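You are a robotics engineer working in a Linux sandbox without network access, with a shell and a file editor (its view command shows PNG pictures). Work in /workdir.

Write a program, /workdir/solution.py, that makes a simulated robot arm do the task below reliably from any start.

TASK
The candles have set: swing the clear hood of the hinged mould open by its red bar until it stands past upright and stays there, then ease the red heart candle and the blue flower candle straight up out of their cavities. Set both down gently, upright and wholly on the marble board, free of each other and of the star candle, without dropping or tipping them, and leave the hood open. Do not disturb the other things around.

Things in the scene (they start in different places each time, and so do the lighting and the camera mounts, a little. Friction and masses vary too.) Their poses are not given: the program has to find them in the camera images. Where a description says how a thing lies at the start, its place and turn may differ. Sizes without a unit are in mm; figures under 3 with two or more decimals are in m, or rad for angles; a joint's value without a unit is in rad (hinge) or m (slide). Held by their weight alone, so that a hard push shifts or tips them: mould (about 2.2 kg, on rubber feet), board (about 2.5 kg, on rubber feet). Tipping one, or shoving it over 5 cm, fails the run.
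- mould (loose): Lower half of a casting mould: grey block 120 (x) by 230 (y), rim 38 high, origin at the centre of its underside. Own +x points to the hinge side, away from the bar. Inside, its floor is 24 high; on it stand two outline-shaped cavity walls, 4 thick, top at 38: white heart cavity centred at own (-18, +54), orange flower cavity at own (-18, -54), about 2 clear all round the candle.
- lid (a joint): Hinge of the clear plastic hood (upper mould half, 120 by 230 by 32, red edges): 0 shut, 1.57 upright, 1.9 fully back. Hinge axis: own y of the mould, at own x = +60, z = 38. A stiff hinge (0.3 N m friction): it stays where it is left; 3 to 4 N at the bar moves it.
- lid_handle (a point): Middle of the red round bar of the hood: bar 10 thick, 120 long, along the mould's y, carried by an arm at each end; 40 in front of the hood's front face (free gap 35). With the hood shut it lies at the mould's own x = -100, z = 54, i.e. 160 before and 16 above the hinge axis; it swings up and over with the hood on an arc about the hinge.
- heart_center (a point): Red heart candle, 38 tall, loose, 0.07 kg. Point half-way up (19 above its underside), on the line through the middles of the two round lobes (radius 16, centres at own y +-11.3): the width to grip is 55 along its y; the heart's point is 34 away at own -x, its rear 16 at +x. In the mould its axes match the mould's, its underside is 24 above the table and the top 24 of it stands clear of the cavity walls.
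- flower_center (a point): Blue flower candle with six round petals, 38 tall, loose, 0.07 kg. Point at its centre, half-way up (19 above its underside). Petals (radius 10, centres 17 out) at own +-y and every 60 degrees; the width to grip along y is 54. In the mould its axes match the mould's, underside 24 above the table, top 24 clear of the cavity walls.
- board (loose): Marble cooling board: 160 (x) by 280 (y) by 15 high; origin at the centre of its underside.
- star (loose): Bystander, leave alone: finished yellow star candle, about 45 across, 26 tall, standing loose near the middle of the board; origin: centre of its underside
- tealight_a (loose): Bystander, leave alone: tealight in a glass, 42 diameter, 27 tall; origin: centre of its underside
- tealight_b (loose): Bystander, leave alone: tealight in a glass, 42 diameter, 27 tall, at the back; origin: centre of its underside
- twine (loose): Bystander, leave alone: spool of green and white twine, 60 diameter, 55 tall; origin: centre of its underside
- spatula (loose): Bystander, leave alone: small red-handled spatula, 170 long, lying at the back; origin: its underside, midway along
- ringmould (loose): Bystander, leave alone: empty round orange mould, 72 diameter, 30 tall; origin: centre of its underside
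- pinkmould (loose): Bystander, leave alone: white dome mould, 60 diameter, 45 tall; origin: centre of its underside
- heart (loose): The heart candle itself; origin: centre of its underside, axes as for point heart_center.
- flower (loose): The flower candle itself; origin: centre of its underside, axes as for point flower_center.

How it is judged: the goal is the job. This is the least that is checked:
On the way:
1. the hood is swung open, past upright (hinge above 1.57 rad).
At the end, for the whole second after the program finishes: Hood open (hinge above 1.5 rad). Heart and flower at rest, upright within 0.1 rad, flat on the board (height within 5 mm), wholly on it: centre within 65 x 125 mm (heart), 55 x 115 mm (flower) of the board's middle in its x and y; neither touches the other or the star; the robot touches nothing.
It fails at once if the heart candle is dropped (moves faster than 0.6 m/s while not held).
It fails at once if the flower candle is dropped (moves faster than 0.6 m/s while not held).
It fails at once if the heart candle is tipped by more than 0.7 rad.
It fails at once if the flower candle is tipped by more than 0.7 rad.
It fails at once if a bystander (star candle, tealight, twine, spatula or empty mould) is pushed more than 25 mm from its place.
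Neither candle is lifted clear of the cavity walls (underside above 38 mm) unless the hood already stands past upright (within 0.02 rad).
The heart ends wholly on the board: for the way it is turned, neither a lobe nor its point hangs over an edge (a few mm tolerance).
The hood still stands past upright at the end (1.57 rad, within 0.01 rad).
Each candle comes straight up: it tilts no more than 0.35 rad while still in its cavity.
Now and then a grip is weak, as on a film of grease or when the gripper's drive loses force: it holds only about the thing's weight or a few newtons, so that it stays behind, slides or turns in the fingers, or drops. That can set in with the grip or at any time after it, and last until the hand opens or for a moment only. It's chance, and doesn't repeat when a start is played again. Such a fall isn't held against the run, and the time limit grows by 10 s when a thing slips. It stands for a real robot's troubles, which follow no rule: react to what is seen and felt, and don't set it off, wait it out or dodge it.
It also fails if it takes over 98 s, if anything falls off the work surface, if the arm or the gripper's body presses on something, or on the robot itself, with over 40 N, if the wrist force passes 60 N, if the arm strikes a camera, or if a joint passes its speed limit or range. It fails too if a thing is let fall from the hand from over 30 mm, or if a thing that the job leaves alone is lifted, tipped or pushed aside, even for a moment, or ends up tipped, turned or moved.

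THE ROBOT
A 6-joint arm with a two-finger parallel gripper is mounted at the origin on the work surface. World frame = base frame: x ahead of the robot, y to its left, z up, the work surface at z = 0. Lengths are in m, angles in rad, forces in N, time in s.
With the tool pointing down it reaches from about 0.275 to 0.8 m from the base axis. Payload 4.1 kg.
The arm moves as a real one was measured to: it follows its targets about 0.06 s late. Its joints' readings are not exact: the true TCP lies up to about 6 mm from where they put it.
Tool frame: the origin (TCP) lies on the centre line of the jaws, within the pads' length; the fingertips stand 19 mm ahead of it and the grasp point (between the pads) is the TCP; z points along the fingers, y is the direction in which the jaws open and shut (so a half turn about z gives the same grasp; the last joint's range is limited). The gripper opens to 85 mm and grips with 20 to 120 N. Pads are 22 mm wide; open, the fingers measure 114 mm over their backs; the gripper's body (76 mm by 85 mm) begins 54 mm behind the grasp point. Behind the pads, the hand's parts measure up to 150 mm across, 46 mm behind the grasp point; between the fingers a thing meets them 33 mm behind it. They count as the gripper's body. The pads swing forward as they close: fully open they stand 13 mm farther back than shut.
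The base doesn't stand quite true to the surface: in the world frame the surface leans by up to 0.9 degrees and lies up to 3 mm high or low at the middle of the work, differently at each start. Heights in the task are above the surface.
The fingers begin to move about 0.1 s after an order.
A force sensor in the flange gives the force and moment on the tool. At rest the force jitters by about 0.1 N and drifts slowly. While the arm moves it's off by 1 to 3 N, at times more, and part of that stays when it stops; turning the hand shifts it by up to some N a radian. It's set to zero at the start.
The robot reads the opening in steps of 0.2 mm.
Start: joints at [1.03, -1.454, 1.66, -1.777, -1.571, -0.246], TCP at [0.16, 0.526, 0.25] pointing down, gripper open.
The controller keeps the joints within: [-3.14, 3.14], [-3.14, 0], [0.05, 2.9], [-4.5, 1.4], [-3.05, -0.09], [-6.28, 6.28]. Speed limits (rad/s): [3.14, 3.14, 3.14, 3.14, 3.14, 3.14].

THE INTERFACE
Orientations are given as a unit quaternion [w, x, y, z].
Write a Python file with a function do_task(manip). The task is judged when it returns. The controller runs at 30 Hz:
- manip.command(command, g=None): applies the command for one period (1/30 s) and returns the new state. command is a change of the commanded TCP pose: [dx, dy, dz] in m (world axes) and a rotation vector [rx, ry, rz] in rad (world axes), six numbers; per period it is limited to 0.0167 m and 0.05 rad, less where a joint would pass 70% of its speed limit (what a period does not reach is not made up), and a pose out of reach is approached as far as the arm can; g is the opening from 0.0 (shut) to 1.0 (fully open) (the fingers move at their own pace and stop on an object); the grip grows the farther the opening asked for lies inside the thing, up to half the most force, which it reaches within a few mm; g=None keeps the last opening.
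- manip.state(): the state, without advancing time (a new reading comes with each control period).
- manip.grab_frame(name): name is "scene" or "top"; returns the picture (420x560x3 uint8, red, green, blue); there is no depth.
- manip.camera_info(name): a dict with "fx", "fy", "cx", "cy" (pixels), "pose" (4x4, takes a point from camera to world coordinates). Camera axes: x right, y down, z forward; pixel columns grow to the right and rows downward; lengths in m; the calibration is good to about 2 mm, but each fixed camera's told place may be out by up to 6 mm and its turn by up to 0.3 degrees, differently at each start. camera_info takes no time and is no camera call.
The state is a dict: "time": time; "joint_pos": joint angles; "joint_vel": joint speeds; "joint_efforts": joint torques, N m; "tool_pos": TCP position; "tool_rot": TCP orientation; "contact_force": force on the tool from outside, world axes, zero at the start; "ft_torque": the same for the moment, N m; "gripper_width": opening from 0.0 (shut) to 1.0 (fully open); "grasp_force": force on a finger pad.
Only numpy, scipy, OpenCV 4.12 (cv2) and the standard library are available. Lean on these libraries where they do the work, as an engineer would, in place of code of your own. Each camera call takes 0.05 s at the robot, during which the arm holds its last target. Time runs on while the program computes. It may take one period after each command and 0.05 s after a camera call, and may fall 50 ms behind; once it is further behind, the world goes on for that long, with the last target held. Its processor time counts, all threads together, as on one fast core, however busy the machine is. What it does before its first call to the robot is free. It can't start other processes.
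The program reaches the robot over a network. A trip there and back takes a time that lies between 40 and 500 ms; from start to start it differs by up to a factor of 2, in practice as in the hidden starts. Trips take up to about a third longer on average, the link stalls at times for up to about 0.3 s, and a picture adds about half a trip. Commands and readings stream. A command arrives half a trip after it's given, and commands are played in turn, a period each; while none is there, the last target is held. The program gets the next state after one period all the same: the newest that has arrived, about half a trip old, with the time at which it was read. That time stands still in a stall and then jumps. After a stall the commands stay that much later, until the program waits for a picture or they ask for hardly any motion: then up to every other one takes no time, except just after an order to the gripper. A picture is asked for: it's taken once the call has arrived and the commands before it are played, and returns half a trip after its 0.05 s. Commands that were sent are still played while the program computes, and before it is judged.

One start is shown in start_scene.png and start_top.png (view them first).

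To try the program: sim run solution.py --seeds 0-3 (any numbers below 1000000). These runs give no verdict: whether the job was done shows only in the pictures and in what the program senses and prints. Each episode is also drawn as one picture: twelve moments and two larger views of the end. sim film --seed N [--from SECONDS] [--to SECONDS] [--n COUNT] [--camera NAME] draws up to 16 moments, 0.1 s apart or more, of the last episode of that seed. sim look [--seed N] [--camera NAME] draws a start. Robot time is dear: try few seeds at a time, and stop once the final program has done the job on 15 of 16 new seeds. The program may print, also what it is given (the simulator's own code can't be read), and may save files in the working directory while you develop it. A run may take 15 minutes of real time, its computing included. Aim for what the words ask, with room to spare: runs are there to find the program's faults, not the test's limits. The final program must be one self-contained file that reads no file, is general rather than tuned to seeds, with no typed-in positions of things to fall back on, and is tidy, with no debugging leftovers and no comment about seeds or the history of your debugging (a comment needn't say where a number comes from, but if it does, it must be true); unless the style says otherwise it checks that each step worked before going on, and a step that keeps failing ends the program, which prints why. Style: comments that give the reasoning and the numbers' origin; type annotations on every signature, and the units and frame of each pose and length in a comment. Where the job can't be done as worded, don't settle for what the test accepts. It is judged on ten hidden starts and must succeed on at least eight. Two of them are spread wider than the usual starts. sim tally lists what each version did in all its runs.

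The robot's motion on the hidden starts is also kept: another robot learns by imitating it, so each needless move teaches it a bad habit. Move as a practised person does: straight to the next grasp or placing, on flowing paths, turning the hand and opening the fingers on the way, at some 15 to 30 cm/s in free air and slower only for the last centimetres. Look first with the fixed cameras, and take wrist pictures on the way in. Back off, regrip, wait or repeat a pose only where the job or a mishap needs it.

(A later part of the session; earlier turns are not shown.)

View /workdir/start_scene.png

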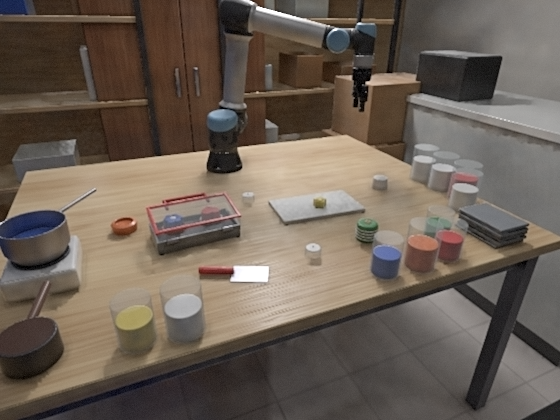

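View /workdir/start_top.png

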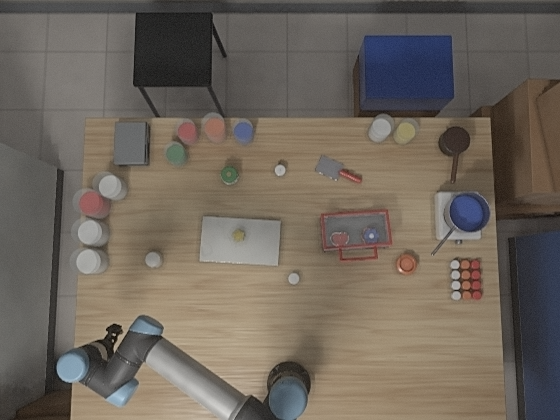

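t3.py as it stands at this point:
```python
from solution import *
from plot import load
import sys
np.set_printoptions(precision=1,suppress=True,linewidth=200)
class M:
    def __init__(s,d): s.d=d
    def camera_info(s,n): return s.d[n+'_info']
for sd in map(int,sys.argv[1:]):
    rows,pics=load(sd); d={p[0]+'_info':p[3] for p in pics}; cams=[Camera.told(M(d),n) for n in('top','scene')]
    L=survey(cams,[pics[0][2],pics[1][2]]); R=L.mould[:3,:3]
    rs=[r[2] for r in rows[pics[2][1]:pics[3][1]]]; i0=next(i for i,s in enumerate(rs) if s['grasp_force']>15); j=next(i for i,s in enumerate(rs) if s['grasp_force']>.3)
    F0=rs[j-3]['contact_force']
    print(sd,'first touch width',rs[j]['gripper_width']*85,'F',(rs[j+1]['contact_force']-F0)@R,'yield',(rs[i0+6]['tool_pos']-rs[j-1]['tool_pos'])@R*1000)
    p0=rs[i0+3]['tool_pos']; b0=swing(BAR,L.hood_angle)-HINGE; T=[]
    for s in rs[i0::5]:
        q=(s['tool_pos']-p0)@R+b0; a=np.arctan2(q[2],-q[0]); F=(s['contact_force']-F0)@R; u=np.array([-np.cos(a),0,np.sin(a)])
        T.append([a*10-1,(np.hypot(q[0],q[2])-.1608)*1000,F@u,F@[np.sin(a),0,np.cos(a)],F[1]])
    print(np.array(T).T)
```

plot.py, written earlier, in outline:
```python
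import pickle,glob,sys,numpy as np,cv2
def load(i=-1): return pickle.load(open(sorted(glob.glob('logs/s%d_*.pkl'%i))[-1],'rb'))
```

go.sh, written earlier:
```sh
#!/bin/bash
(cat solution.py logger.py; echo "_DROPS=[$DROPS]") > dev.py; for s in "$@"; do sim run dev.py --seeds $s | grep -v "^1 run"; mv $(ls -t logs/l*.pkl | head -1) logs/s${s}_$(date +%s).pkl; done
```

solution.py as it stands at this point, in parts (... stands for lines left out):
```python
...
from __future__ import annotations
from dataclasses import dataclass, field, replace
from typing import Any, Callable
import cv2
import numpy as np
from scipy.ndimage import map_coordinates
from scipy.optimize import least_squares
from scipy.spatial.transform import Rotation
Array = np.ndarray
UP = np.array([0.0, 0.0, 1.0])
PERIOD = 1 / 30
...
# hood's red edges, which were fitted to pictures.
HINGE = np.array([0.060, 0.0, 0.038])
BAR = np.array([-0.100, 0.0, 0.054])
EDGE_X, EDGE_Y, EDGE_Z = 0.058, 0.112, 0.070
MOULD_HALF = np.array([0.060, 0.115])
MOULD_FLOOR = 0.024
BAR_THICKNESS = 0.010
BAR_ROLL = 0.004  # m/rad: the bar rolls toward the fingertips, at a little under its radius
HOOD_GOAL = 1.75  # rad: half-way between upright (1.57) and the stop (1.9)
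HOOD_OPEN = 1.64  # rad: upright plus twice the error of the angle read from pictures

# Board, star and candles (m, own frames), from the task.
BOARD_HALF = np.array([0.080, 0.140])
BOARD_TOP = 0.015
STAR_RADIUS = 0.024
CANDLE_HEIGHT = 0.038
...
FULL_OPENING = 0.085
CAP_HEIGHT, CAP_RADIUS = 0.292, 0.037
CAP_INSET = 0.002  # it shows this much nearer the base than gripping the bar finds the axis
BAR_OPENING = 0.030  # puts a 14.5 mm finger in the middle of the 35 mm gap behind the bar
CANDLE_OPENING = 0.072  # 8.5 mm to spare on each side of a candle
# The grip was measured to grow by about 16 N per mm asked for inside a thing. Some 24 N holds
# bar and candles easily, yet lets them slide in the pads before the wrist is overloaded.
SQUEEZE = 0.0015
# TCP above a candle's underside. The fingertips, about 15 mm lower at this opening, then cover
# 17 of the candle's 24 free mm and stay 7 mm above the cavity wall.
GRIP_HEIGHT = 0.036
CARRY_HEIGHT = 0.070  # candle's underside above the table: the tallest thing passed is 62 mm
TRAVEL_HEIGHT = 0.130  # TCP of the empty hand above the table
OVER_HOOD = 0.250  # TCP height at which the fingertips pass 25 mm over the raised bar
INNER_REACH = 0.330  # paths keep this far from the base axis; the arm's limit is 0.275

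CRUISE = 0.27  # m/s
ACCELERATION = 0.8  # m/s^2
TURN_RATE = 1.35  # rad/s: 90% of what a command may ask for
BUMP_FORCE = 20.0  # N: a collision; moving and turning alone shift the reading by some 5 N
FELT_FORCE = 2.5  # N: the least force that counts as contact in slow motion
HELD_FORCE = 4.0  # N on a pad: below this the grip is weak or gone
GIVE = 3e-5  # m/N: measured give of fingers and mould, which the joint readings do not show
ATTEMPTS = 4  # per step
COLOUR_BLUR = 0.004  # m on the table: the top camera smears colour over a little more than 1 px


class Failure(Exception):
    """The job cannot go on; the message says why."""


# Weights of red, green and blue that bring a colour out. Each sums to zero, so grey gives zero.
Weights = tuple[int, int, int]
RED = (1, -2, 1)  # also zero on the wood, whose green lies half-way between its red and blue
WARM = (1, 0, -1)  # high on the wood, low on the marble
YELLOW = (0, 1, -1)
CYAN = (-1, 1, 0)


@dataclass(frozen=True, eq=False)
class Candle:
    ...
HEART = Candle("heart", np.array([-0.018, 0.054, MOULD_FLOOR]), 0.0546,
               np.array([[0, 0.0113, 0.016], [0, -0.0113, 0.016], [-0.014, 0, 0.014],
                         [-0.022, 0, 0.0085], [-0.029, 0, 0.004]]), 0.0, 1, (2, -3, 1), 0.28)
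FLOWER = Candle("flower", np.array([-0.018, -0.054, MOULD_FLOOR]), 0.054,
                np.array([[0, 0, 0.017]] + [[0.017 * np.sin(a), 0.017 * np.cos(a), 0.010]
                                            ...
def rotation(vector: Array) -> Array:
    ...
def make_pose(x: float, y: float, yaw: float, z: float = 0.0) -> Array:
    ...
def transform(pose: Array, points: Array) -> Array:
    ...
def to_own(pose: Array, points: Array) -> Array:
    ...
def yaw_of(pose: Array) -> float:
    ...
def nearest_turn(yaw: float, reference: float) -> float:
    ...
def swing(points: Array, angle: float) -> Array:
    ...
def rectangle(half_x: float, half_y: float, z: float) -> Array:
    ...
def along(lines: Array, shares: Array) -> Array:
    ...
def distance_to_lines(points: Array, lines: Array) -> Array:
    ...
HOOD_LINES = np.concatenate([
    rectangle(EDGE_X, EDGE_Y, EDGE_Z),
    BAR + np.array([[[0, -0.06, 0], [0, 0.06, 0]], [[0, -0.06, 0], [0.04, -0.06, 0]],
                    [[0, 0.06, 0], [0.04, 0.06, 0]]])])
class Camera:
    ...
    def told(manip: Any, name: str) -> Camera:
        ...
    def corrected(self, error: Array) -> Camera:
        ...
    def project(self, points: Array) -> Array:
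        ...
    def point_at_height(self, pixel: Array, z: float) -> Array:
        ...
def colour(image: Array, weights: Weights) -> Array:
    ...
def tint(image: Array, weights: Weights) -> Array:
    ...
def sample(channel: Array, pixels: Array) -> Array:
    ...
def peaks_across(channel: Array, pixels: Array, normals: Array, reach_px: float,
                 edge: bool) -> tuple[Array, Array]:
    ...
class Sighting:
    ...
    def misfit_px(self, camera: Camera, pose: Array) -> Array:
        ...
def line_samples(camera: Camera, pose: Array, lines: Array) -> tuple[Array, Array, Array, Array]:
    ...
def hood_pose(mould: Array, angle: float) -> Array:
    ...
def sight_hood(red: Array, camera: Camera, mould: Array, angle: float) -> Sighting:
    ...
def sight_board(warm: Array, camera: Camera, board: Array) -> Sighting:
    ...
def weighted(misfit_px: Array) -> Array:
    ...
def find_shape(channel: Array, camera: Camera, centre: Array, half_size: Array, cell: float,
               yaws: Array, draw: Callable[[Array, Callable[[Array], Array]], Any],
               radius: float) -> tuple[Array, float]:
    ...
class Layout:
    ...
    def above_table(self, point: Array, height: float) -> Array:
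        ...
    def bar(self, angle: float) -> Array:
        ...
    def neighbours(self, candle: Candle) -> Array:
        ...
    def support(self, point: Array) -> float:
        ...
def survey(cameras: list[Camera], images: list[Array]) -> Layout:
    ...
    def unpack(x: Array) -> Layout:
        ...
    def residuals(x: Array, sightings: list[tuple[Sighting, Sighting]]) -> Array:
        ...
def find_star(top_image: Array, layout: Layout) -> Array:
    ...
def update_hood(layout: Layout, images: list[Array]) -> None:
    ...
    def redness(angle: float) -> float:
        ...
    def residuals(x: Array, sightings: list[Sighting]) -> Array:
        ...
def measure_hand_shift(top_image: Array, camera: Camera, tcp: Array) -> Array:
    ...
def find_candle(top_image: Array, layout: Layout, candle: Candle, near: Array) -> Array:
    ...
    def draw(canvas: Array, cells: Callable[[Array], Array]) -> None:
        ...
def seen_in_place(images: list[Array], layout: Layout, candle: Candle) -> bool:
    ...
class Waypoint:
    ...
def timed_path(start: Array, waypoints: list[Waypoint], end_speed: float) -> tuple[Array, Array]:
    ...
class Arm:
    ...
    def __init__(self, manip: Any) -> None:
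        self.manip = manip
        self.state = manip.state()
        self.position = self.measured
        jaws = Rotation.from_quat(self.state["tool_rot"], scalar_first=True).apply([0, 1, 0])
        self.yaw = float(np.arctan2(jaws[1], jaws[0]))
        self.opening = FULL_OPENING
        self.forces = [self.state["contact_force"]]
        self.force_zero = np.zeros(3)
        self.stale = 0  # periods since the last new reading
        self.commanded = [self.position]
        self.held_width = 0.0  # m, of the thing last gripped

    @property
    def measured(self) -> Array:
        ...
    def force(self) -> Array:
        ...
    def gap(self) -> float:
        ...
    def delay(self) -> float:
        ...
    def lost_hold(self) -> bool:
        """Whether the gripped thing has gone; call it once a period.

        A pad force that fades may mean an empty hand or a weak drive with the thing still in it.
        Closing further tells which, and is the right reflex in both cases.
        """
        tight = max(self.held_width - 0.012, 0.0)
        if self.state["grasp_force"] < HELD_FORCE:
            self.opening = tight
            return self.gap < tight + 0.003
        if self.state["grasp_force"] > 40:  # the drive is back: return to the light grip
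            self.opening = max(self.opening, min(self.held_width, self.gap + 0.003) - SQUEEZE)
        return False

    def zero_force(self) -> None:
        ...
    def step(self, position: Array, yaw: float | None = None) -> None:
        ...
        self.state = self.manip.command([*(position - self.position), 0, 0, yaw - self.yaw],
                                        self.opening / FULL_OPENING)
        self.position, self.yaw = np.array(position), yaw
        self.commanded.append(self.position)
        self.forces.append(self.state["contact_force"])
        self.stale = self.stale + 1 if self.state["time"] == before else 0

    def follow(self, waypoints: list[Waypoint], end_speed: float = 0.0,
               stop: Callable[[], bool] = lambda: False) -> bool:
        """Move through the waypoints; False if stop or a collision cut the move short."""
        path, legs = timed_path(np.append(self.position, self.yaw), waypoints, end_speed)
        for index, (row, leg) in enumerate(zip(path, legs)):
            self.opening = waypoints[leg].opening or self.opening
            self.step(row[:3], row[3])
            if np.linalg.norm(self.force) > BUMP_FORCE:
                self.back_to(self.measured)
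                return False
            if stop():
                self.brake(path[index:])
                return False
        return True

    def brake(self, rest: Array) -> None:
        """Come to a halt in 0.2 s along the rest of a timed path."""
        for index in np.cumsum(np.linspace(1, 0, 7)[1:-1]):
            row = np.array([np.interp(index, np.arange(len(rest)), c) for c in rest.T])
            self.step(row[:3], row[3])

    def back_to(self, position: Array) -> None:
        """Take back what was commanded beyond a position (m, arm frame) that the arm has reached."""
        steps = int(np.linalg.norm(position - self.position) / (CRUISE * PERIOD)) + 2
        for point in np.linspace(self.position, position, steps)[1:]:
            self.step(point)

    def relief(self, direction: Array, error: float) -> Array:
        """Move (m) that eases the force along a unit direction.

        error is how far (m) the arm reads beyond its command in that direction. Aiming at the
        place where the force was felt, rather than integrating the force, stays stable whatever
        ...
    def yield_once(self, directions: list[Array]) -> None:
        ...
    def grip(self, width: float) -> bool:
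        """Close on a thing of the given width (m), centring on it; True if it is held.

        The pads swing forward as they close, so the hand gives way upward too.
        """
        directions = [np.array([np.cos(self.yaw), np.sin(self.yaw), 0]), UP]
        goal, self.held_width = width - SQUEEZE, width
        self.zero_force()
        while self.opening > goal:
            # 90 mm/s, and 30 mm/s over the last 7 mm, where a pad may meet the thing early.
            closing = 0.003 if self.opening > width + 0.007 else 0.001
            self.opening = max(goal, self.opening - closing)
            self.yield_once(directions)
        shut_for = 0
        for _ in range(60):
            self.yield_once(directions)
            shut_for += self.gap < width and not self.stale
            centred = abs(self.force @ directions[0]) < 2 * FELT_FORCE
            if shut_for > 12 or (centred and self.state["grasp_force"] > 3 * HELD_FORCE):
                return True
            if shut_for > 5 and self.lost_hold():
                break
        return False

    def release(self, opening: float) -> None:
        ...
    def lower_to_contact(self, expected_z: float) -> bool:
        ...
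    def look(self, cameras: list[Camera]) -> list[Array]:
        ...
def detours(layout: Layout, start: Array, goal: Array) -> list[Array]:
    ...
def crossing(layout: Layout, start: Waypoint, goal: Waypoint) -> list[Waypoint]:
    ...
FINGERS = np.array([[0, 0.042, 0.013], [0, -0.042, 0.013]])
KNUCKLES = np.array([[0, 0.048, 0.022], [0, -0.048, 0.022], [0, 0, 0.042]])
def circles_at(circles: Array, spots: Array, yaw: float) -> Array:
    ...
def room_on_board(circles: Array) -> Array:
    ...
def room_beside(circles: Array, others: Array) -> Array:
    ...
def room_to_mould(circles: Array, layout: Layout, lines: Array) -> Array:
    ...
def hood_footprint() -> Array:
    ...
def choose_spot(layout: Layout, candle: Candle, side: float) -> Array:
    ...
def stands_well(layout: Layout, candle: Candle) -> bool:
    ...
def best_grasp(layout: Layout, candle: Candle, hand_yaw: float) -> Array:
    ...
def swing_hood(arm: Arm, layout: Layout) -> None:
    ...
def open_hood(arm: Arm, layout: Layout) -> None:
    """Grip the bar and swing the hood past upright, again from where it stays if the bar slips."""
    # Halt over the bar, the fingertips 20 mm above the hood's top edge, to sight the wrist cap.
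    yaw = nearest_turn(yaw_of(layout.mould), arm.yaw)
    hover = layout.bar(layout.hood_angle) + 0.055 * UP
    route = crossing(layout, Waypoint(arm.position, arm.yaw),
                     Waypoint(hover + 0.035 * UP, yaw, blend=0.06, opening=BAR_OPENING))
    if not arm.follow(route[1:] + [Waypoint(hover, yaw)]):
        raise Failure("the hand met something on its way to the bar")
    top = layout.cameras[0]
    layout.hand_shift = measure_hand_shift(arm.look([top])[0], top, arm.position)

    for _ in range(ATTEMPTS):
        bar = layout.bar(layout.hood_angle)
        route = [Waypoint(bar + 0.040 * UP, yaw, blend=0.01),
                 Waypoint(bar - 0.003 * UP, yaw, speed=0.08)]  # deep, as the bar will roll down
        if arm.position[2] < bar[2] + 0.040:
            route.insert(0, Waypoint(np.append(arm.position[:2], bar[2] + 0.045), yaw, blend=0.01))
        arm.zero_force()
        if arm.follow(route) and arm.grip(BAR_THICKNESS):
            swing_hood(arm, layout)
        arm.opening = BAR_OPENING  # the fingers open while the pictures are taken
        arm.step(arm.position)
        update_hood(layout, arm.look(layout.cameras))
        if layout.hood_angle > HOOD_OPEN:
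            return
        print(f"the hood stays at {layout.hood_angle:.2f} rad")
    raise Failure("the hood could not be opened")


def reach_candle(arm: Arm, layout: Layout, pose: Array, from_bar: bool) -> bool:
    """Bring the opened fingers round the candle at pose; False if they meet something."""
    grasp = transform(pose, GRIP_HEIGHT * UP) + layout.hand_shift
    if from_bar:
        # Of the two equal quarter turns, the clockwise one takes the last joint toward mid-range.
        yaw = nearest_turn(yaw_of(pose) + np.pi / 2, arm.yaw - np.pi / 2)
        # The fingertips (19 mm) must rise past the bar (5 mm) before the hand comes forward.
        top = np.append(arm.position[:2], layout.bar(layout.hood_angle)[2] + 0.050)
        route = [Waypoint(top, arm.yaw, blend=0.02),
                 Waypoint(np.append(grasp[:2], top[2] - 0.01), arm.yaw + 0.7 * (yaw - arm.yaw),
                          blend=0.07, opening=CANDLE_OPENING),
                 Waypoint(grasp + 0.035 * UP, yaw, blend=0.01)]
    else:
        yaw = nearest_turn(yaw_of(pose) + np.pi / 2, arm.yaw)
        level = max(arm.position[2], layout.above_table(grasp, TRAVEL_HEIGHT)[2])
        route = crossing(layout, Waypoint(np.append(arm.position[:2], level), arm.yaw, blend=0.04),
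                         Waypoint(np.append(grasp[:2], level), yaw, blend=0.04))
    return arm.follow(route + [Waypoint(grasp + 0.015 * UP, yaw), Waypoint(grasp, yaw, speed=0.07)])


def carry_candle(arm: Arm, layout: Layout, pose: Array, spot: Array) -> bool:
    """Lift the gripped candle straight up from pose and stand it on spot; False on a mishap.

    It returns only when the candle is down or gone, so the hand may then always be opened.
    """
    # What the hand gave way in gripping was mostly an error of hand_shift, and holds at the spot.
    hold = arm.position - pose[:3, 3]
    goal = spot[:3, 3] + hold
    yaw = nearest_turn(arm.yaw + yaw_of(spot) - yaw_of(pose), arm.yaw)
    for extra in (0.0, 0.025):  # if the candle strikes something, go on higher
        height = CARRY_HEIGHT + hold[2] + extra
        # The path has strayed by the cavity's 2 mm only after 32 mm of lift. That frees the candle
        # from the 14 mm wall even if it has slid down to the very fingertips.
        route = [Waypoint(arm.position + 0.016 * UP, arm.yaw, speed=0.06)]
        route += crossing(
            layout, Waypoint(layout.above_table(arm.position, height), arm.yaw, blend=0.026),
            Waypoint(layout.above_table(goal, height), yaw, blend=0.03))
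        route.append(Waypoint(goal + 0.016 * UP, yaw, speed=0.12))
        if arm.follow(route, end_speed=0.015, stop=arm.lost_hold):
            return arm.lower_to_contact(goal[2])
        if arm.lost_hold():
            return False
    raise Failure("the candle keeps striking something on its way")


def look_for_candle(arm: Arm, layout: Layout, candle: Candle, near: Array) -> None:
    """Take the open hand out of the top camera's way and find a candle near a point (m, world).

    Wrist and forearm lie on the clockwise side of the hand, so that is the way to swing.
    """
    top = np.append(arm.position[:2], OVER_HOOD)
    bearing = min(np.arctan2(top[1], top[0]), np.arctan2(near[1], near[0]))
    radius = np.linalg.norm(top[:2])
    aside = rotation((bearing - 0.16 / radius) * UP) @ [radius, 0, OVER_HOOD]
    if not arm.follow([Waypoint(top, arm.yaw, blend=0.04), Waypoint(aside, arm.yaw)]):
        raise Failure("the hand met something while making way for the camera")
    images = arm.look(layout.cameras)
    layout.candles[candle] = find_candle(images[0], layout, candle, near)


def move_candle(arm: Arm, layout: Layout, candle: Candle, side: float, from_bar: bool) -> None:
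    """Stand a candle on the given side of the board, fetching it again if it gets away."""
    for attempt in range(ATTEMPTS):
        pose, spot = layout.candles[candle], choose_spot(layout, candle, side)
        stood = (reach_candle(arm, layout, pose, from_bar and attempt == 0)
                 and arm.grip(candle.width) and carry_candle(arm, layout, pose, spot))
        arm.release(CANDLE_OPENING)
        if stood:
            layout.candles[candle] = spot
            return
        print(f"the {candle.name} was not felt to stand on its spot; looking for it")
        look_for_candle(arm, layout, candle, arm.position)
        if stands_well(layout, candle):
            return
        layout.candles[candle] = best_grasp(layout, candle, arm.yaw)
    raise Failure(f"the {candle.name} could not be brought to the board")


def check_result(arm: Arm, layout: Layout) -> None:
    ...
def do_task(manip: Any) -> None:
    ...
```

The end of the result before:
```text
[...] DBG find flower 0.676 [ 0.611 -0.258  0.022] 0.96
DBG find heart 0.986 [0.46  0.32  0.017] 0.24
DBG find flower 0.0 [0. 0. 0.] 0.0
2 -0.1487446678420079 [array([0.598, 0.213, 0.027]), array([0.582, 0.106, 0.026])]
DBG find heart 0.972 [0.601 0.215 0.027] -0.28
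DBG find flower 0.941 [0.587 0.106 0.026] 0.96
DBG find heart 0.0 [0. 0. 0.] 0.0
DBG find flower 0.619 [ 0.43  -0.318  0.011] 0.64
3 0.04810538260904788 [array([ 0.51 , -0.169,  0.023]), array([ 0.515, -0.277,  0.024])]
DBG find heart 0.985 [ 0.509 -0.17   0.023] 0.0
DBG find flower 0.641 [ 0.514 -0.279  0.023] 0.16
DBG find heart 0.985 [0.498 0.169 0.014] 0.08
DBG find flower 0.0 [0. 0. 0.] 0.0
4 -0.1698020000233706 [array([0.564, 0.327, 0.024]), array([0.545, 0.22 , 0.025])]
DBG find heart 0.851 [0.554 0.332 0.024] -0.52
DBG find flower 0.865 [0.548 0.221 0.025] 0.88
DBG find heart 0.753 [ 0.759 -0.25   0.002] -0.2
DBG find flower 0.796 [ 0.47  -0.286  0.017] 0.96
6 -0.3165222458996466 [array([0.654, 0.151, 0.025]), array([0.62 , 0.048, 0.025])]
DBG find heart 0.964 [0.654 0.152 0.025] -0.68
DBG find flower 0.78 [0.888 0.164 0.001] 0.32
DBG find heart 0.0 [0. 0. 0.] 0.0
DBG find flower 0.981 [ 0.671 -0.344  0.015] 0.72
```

```bash
cd /workdir; DROPS="('b',22,14),('c',5,16),('c',48,10)" ./go.sh 7;  DROPS="('b',42,14),('c',38,10)" ./go.sh 9; ./go.sh 11 8; python3 t3.py 11 8
```

```text
seed 7: ran (15.94 s, 0.16 s of it while the program computed)
  peaks (forces smoothed over 0.04 s; joint_speed as a share of its limit): {'wrist_N': 18.41, 'joint_speed': 0.44}
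  printed:
    DBG [ 0.5   -0.217 -0.002] -0.33 th 0.038 [0.622 0.186 0.002]
    FORCED DROP 6.3167 [ 0.416 -0.188  0.092]
    DBG shift [1.7 0.9 0. ] th 1.743 moved [ 1.3 -0.4 -0. ] tcp-bar [-1.   0.7  4.4] lag [0. 0. 0.]
    FORCED DROP 11.275 [ 0.504 -0.161  0.059]
    the heart was not felt to stand on its spot; looking for it
    DBG find heart 0.0 [0. 0. 0.] 0.0
    stopped: the heart is not to be seen standing upright
seed 7 drawn, picture: /workdir/pics/film_20_7.png
seed 9: ran (16.14 s, 0.15 s of it while the program computed)
  peaks (forces smoothed over 0.04 s; joint_speed as a share of its limit): {'wrist_N': 9.03, 'joint_speed': 0.41}
  printed:
    DBG [ 0.62  -0.124  0.001] 0.32 th 0.203 [0.499 0.235 0.001]
    FORCED DROP 6.7667 [ 0.608 -0.126  0.183]
    DBG shift [-2.   0.4 -0. ] th 1.754 moved [-0.3 -0.6  0. ] tcp-bar [0.5 2.  3.3] lag [-0. -0. -0.]
    FORCED DROP 11.9583 [0.534 0.069 0.107]
    the heart was not felt to stand on its spot; looking for it
    DBG find heart 0.0 [0. 0. 0.] 0.0
    stopped: the heart is not to be seen standing upright
seed 9 drawn, picture: /workdir/pics/film_21_9.png
seed 11: ran (25.89 s, 0.16 s of it while the program computed)
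  peaks (forces smoothed over 0.04 s; joint_speed as a share of its limit): {'wrist_N': 19.94, 'joint_speed': 0.41}
  printed:
    DBG [ 0.465  0.143 -0.001] -0.41 th 0.051 [ 0.435 -0.286  0.   ]
    DBG shift [ 5.5  6.4 -0. ] th 1.738 moved [3.2 0.7 0. ] tcp-bar [-1.2  0.5  3.3] lag [-0.  0.  0.]
    DBG contact 1.8 0.2
    DBG contact 0.9 0.3333333333333333
    done: hood at 1.73 rad, both candles on the board
seed 11 drawn, picture: /workdir/pics/film_22_11.png
seed 8: ran (28.56 s, 0.23 s of it while the program computed)
  peaks (forces smoothed over 0.04 s; joint_speed as a share of its limit): {'wrist_N': 10.75, 'joint_speed': 0.41}
  printed:
    DBG [ 0.55   0.267 -0.001] 0.13 th 0.033 [ 0.596 -0.298  0.   ]
    DBG shift [-4.5  4.9 -0. ] th 1.756 moved [-0.3 -0.9  0. ] tcp-bar [-1.2  2.   3.9] lag [-0.  0.  0.]
    DBG contact -0.1 0.3
    DBG contact -0.6 0.3
    done: hood at 1.76 rad, both candles on the board
seed 8 drawn, picture: /workdir/pics/film_23_8.png
11 first touch width 9.409718969555035 F [ 1.2 -0.   0.3] yield [0.1 0.  0.1]
[[ 0.5  0.5  0.5  0.8  1.4  2.5  3.8  5.2  7.   8.8 10.4 12.2 13.8 15.2 16.2]
 [-0.   0.  -0.   0.1  0.2  0.4  0.8  1.4  2.1  3.1  4.   4.8  5.5  6.1  6.4]
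 [-1.1 -1.1 -1.7 -3.5 -3.3  2.3  6.1  9.4 12.3 18.6 12.6  8.9  5.2  3.3  1.4]
 [ 0.5  0.4 -1.  -4.1 -4.5 -4.7 -4.4 -4.2 -4.  -4.8 -3.7 -3.1 -3.1 -3.  -2.6]
 [-0.  -0.1  0.1  0.9  1.  -0.1  0.6  0.3 -0.4 -3.   0.1  1.3  1.8  2.7  3. ]]
8 first touch width 12.329976580796252 F [-8.9 -0.8  1.7] yield [-1.3  0.1 -0.1]
[[ 0.3  0.3  0.5  1.1  2.1  3.4  4.8  6.4  8.3  9.9 11.7 13.2 14.7 15.8 16.7 17.3]
 [-0.3  0.1  0.1  0.1  0.1  0.3  0.7  1.3  2.1  3.1  4.1  5.   5.7  6.2  6.5  6.7]
 [10.6 -2.7 -2.3 -4.1 -3.2 -1.7 -3.   3.7  2.6  1.7  1.3  1.   0.3 -0.4  1.2  0.5]
 [ 0.4 -3.1 -3.8 -5.5 -4.3 -4.8 -4.3 -5.7 -4.8 -4.6 -4.1 -4.3 -3.4 -2.9 -1.7 -2.3]
 [-0.3  0.6  0.8  0.2 -0.1  0.1  0.4 -0.2  1.3  2.9  1.5  0.9  3.5  1.4  1.1  1.5]]
```

```bash
cd /workdir; python3 - <<'E'
from plot import *
out=[]
for sd in (7,9):
    rows,pics=load(sd); out.append(np.hstack([pics[-2][2][100:400,100:500],pics[-1][2][20:320,80:480]]))
cv2.imwrite('z2.png',cv2.resize(np.vstack(out),None,fx=1.8,fy=1.8,interpolation=cv2.INTER_CUBIC)[...,::-1])
E
python3 plot.py 7
```

View /workdir/z2.png

View /workdir/z.png

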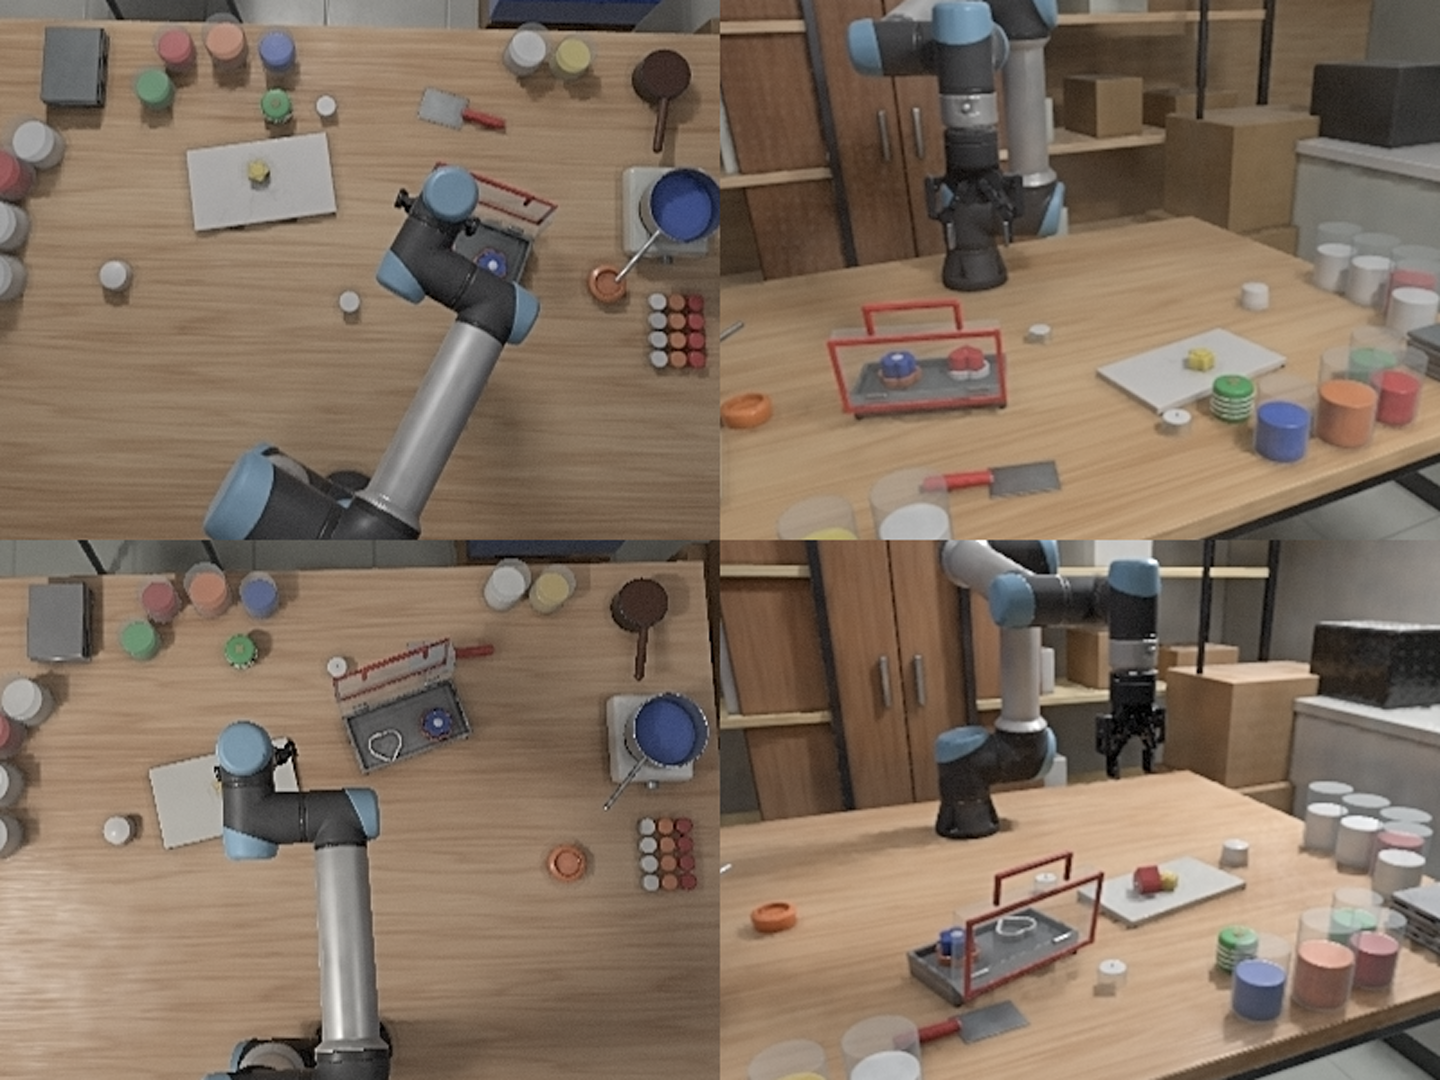

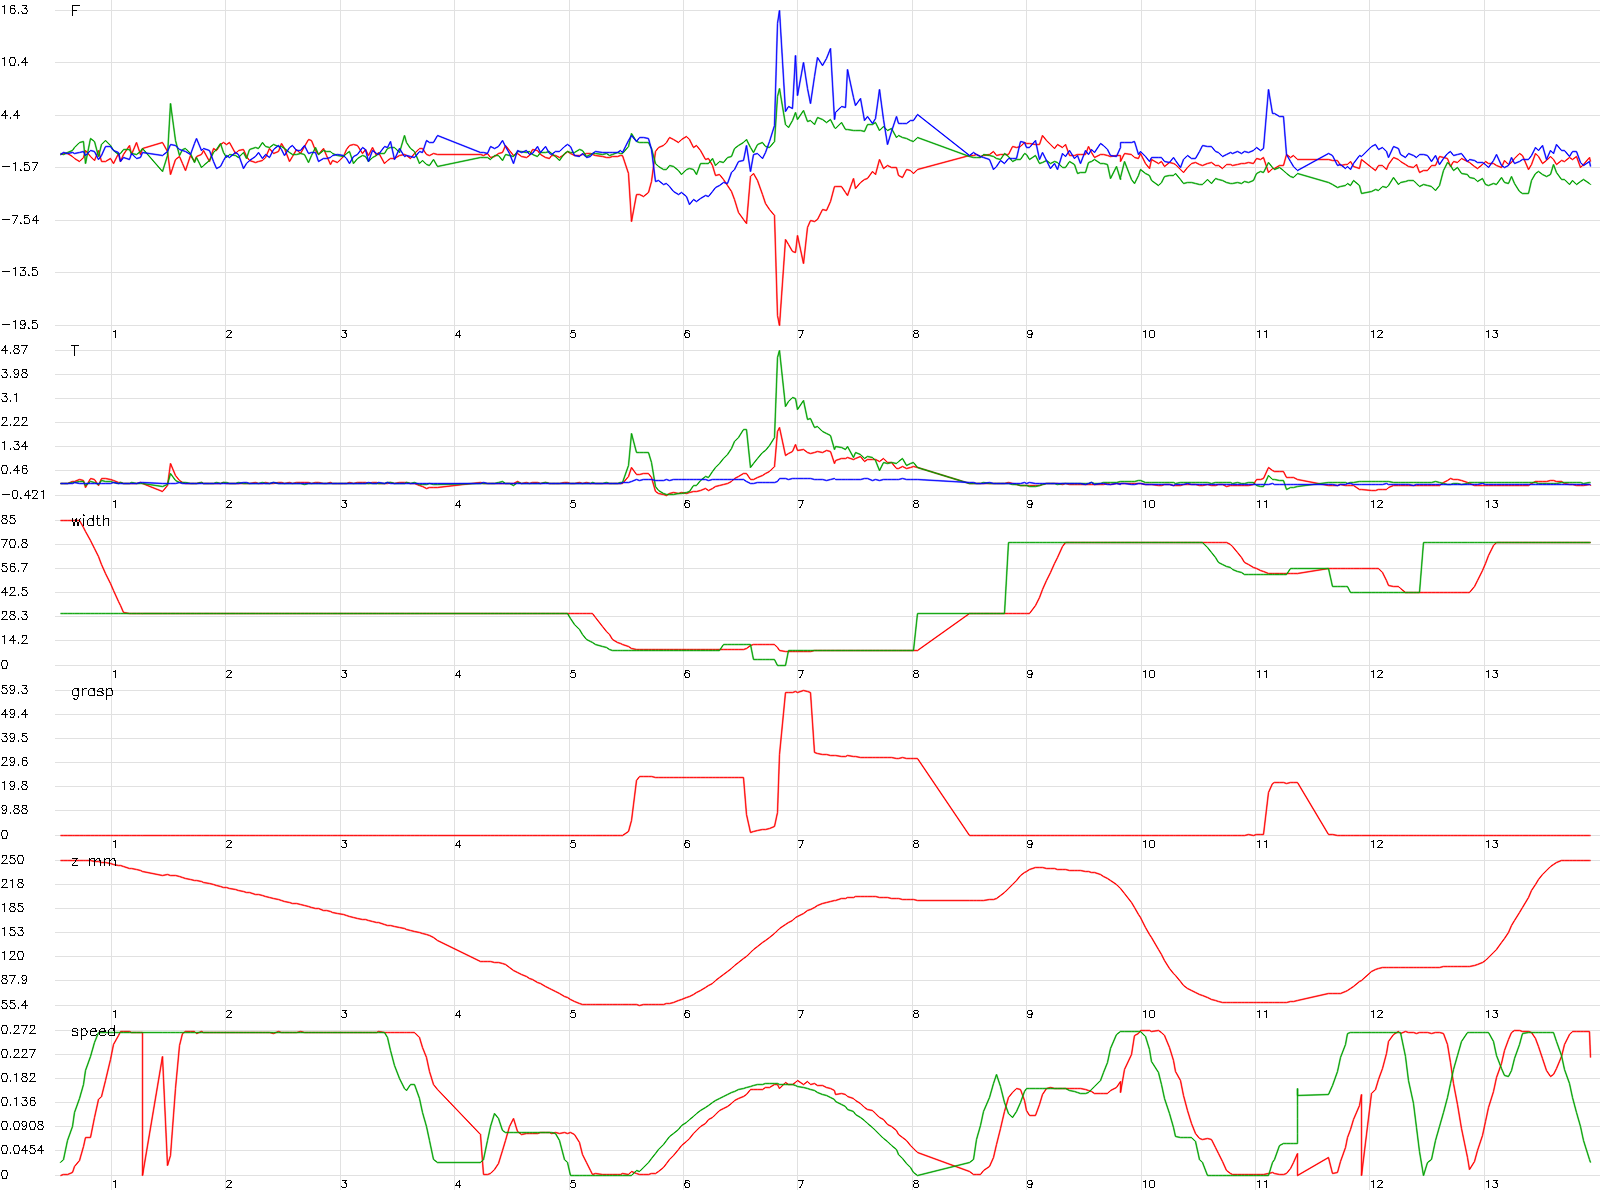

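```bash
cd /workdir; python3 - <<'E'
s=open('solution.py').read()
def rep(a,b):
    global s
    assert s.count(a)==1,(a,s.count(a)); s=s.replace(a,b)
def between(a,b,new):
    global s
    i=s.index(a); j=s.index(b,i) if b else len(s); s=s[:i]+new+s[j:]
rep("BAR_ROLL = 0.004  # m/rad: the bar rolls toward the fingertips, at a little under its radius","BAR_ROLL = 0.005  # m/rad, its radius: as the hood opens the bar rolls toward the fingertips")
rep("CARRY_HEIGHT = 0.070  # candle's underside above the table: the tallest thing passed is 62 mm","CARRY_HEIGHT = 0.064  # candle's underside above the table: 23 mm over the star on the board")
rep("CRUISE = 0.27  # m/s\n","CRUISE = 0.27  # m/s\nCARRY_SPEED = 0.20  # m/s, with a candle in the hand\n")
rep('''the message says why."""
''','''the message says why."""


class Collision(Failure):
    """The hand met something unexpected and has stopped."""
''')
rep("        self.held_width = 0.0  # m, of the thing last gripped\n","        self.held_width = 0.0  # m, of the thing last gripped\n        self.held_at = self.position  # where it was last felt\n")
rep("            return self.gap < tight + 0.003\n","            return self.gap < tight + 0.003\n        self.held_at = self.measured\n")
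rep("        goal, self.held_width = width - SQUEEZE, width\n","        goal, self.held_width = width - SQUEEZE, width\n")
between("    def follow(","    def brake",'''    def follow(self, waypoints: list[Waypoint], end_speed: float = 0.0,
               carrying: bool = False) -> bool:
        """Move through the waypoints; False if the thing being carried was lost on the way."""
        path, legs = timed_path(np.append(self.position, self.yaw), waypoints, end_speed)
        for index, (row, leg) in enumerate(zip(path, legs)):
            opening = self.opening = waypoints[leg].opening or self.opening
            self.step(row[:3], row[3])
            if np.linalg.norm(self.force) > BUMP_FORCE:
                self.back_to(self.measured)
                raise Collision(f"the hand met something at {self.position.round(3)} m")
            if carrying and (self.lost_hold() or self.opening < opening):
                self.brake(path[index:])
                rest = waypoints[legs[min(index + 3, len(legs) - 1)]:]  # braking covers 2.5 rows
                return self.holds_on() and self.follow(rest, end_speed, carrying)
        return True

    def holds_on(self) -> bool:
        """Stay until closing further has shown whether the thing is still in the hand."""
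        readings = 0
        while readings < 24 and self.state["grasp_force"] < 3 * HELD_FORCE:  # 0.8 s at most
            self.step(self.position)
            readings += not self.stale
            if self.lost_hold():
                return False
        return True

''')
rep('''    if not arm.follow(route[1:] + [Waypoint(hover, yaw)]):
        raise Failure("the hand met something on its way to the bar")
''','''    arm.follow(route[1:] + [Waypoint(hover, yaw)])
''')
rep('''        if arm.follow(route) and arm.grip(BAR_THICKNESS):
            swing_hood(arm, layout)
''','''        try:
            arm.follow(route)
            if arm.grip(BAR_THICKNESS):
                swing_hood(arm, layout)
        except Collision as collision:
            print(collision)
''')
rep('''from_bar: bool) -> bool:
    """Bring the opened fingers round the candle at pose; False if they meet something."""''','''from_bar: bool) -> bool:
    """Bring the opened fingers round the candle at pose; False if they meet something."""''')
rep('''    return arm.follow(route + [Waypoint(grasp + 0.015 * UP, yaw), Waypoint(grasp, yaw, speed=0.07)])
''','''    arm.held_at = grasp
    try:
        return arm.follow(route + [Waypoint(grasp + 0.020 * UP, yaw),
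                                   Waypoint(grasp, yaw, speed=0.07)])
    except Collision as collision:
        print(collision)
        return False
''')
between("        # The path has strayed","def look_for_candle",'''        # The path has strayed by the cavity's 2 mm only after 30 mm of lift. That frees the candle
        # from the 14 mm wall even if it has slid down to the fingertips.
        route = [Waypoint(arm.position + 0.016 * UP, arm.yaw, speed=0.06)]
        route += crossing(
            layout, Waypoint(layout.above_table(arm.position, height), arm.yaw, CARRY_SPEED, 0.018),
            Waypoint(layout.above_table(goal, height), yaw, CARRY_SPEED, 0.025))
        route.append(Waypoint(goal + 0.016 * UP, yaw, speed=0.12))
        try:
            return arm.follow(route, 0.015, carrying=True) and arm.lower_to_contact(goal[2])
        except Collision as collision:
            print(collision)
            arm.zero_force()
    raise Failure("the candle keeps striking something on its way")


''')
between("    bearing = min(","    layout.candles[candle] = find_candle",'''    radius = max(np.linalg.norm(near[:2]), INNER_REACH)
    # Far enough for a candle that has bounced 0.1 m, but not beyond the side of the work area.
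    bearing = max(np.arctan2(near[1], near[0]) - 0.22 / radius, -np.pi / 2)
    aside = rotation(bearing * UP) @ [radius, 0, OVER_HOOD]
    arm.follow(crossing(layout, Waypoint(top, arm.yaw, blend=0.04), Waypoint(aside, arm.yaw)))
    images = arm.look(layout.cameras[:1])
''')
rep("    bearing = max(np.arctan2(near[1], near[0]) - 0.22 / radius, -np.pi / 2)\n","    bearing = np.arctan2(near[1], near[0]) - 0.22 / radius\n")
rep("    # Far enough for a candle that has bounced 0.1 m, but not beyond the side of the work area.\n","    # 0.22 m aside also uncovers a candle that has bounced 0.1 m.\n")
rep("look_for_candle(arm, layout, candle, arm.position)","look_for_candle(arm, layout, candle, arm.held_at)")
open('solution.py','w').write(s)
l=open('logger.py').read().replace("g=g+.04","g=.22 if g<.3 else .70")
open('logger.py','w').write(l)
E
DROPS="('b',6,30),('c',5,20),('c',55,20)" ./go.sh 7;  DROPS="('b',35,14),('c',48,20)" ./go.sh 10
```

```text
seed 7: ran (15.42 s, 0.21 s of it while the program computed)
  peaks (forces smoothed over 0.04 s; joint_speed as a share of its limit): {'wrist_N': 37.23, 'joint_speed': 0.25}
  printed:
    DBG [ 0.5   -0.217 -0.002] -0.33 th 0.038 [0.622 0.186 0.002]
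    FORCED DROP 5.85 [ 0.407 -0.185  0.056]
    the hood stays at 1.33 rad
    the hand met something at [ 0.509 -0.221  0.193] m
    the hood stays at 1.32 rad
    the hood stays at 1.31 rad
    the hood stays at 1.31 rad
    stopped: the hood could not be opened
seed 7 drawn, picture: /workdir/pics/film_24_7.png
seed 10: ran (34.54 s, 0.17 s of it while the program computed)
  peaks (forces smoothed over 0.04 s; joint_speed as a share of its limit): {'wrist_N': 13.88, 'joint_speed': 0.41}
  printed:
    DBG [0.559 0.238 0.002] -0.06 th 0.226 [ 0.529 -0.264 -0.001]
    FORCED DROP 5.45 [0.496 0.241 0.146]
    DBG shift [-3.2  0.7  0. ] th 1.744 moved [ 0.6 -0.2 -0. ] tcp-bar [0.5 0.5 4.2] lag [ 0.  0. -0.]
    FORCED DROP 11.5917 [0.525 0.003 0.1  ]
    the flower was not felt to stand on its spot; looking for it
    DBG find flower 0.925 [ 0.533 -0.053  0.   ] 0.96
    DBG contact 1.2 0.2
    DBG contact 0.8 0.36666666666666664
    done: hood at 1.75 rad, both candles on the board
seed 10 drawn, picture: /workdir/pics/film_25_10.png
```

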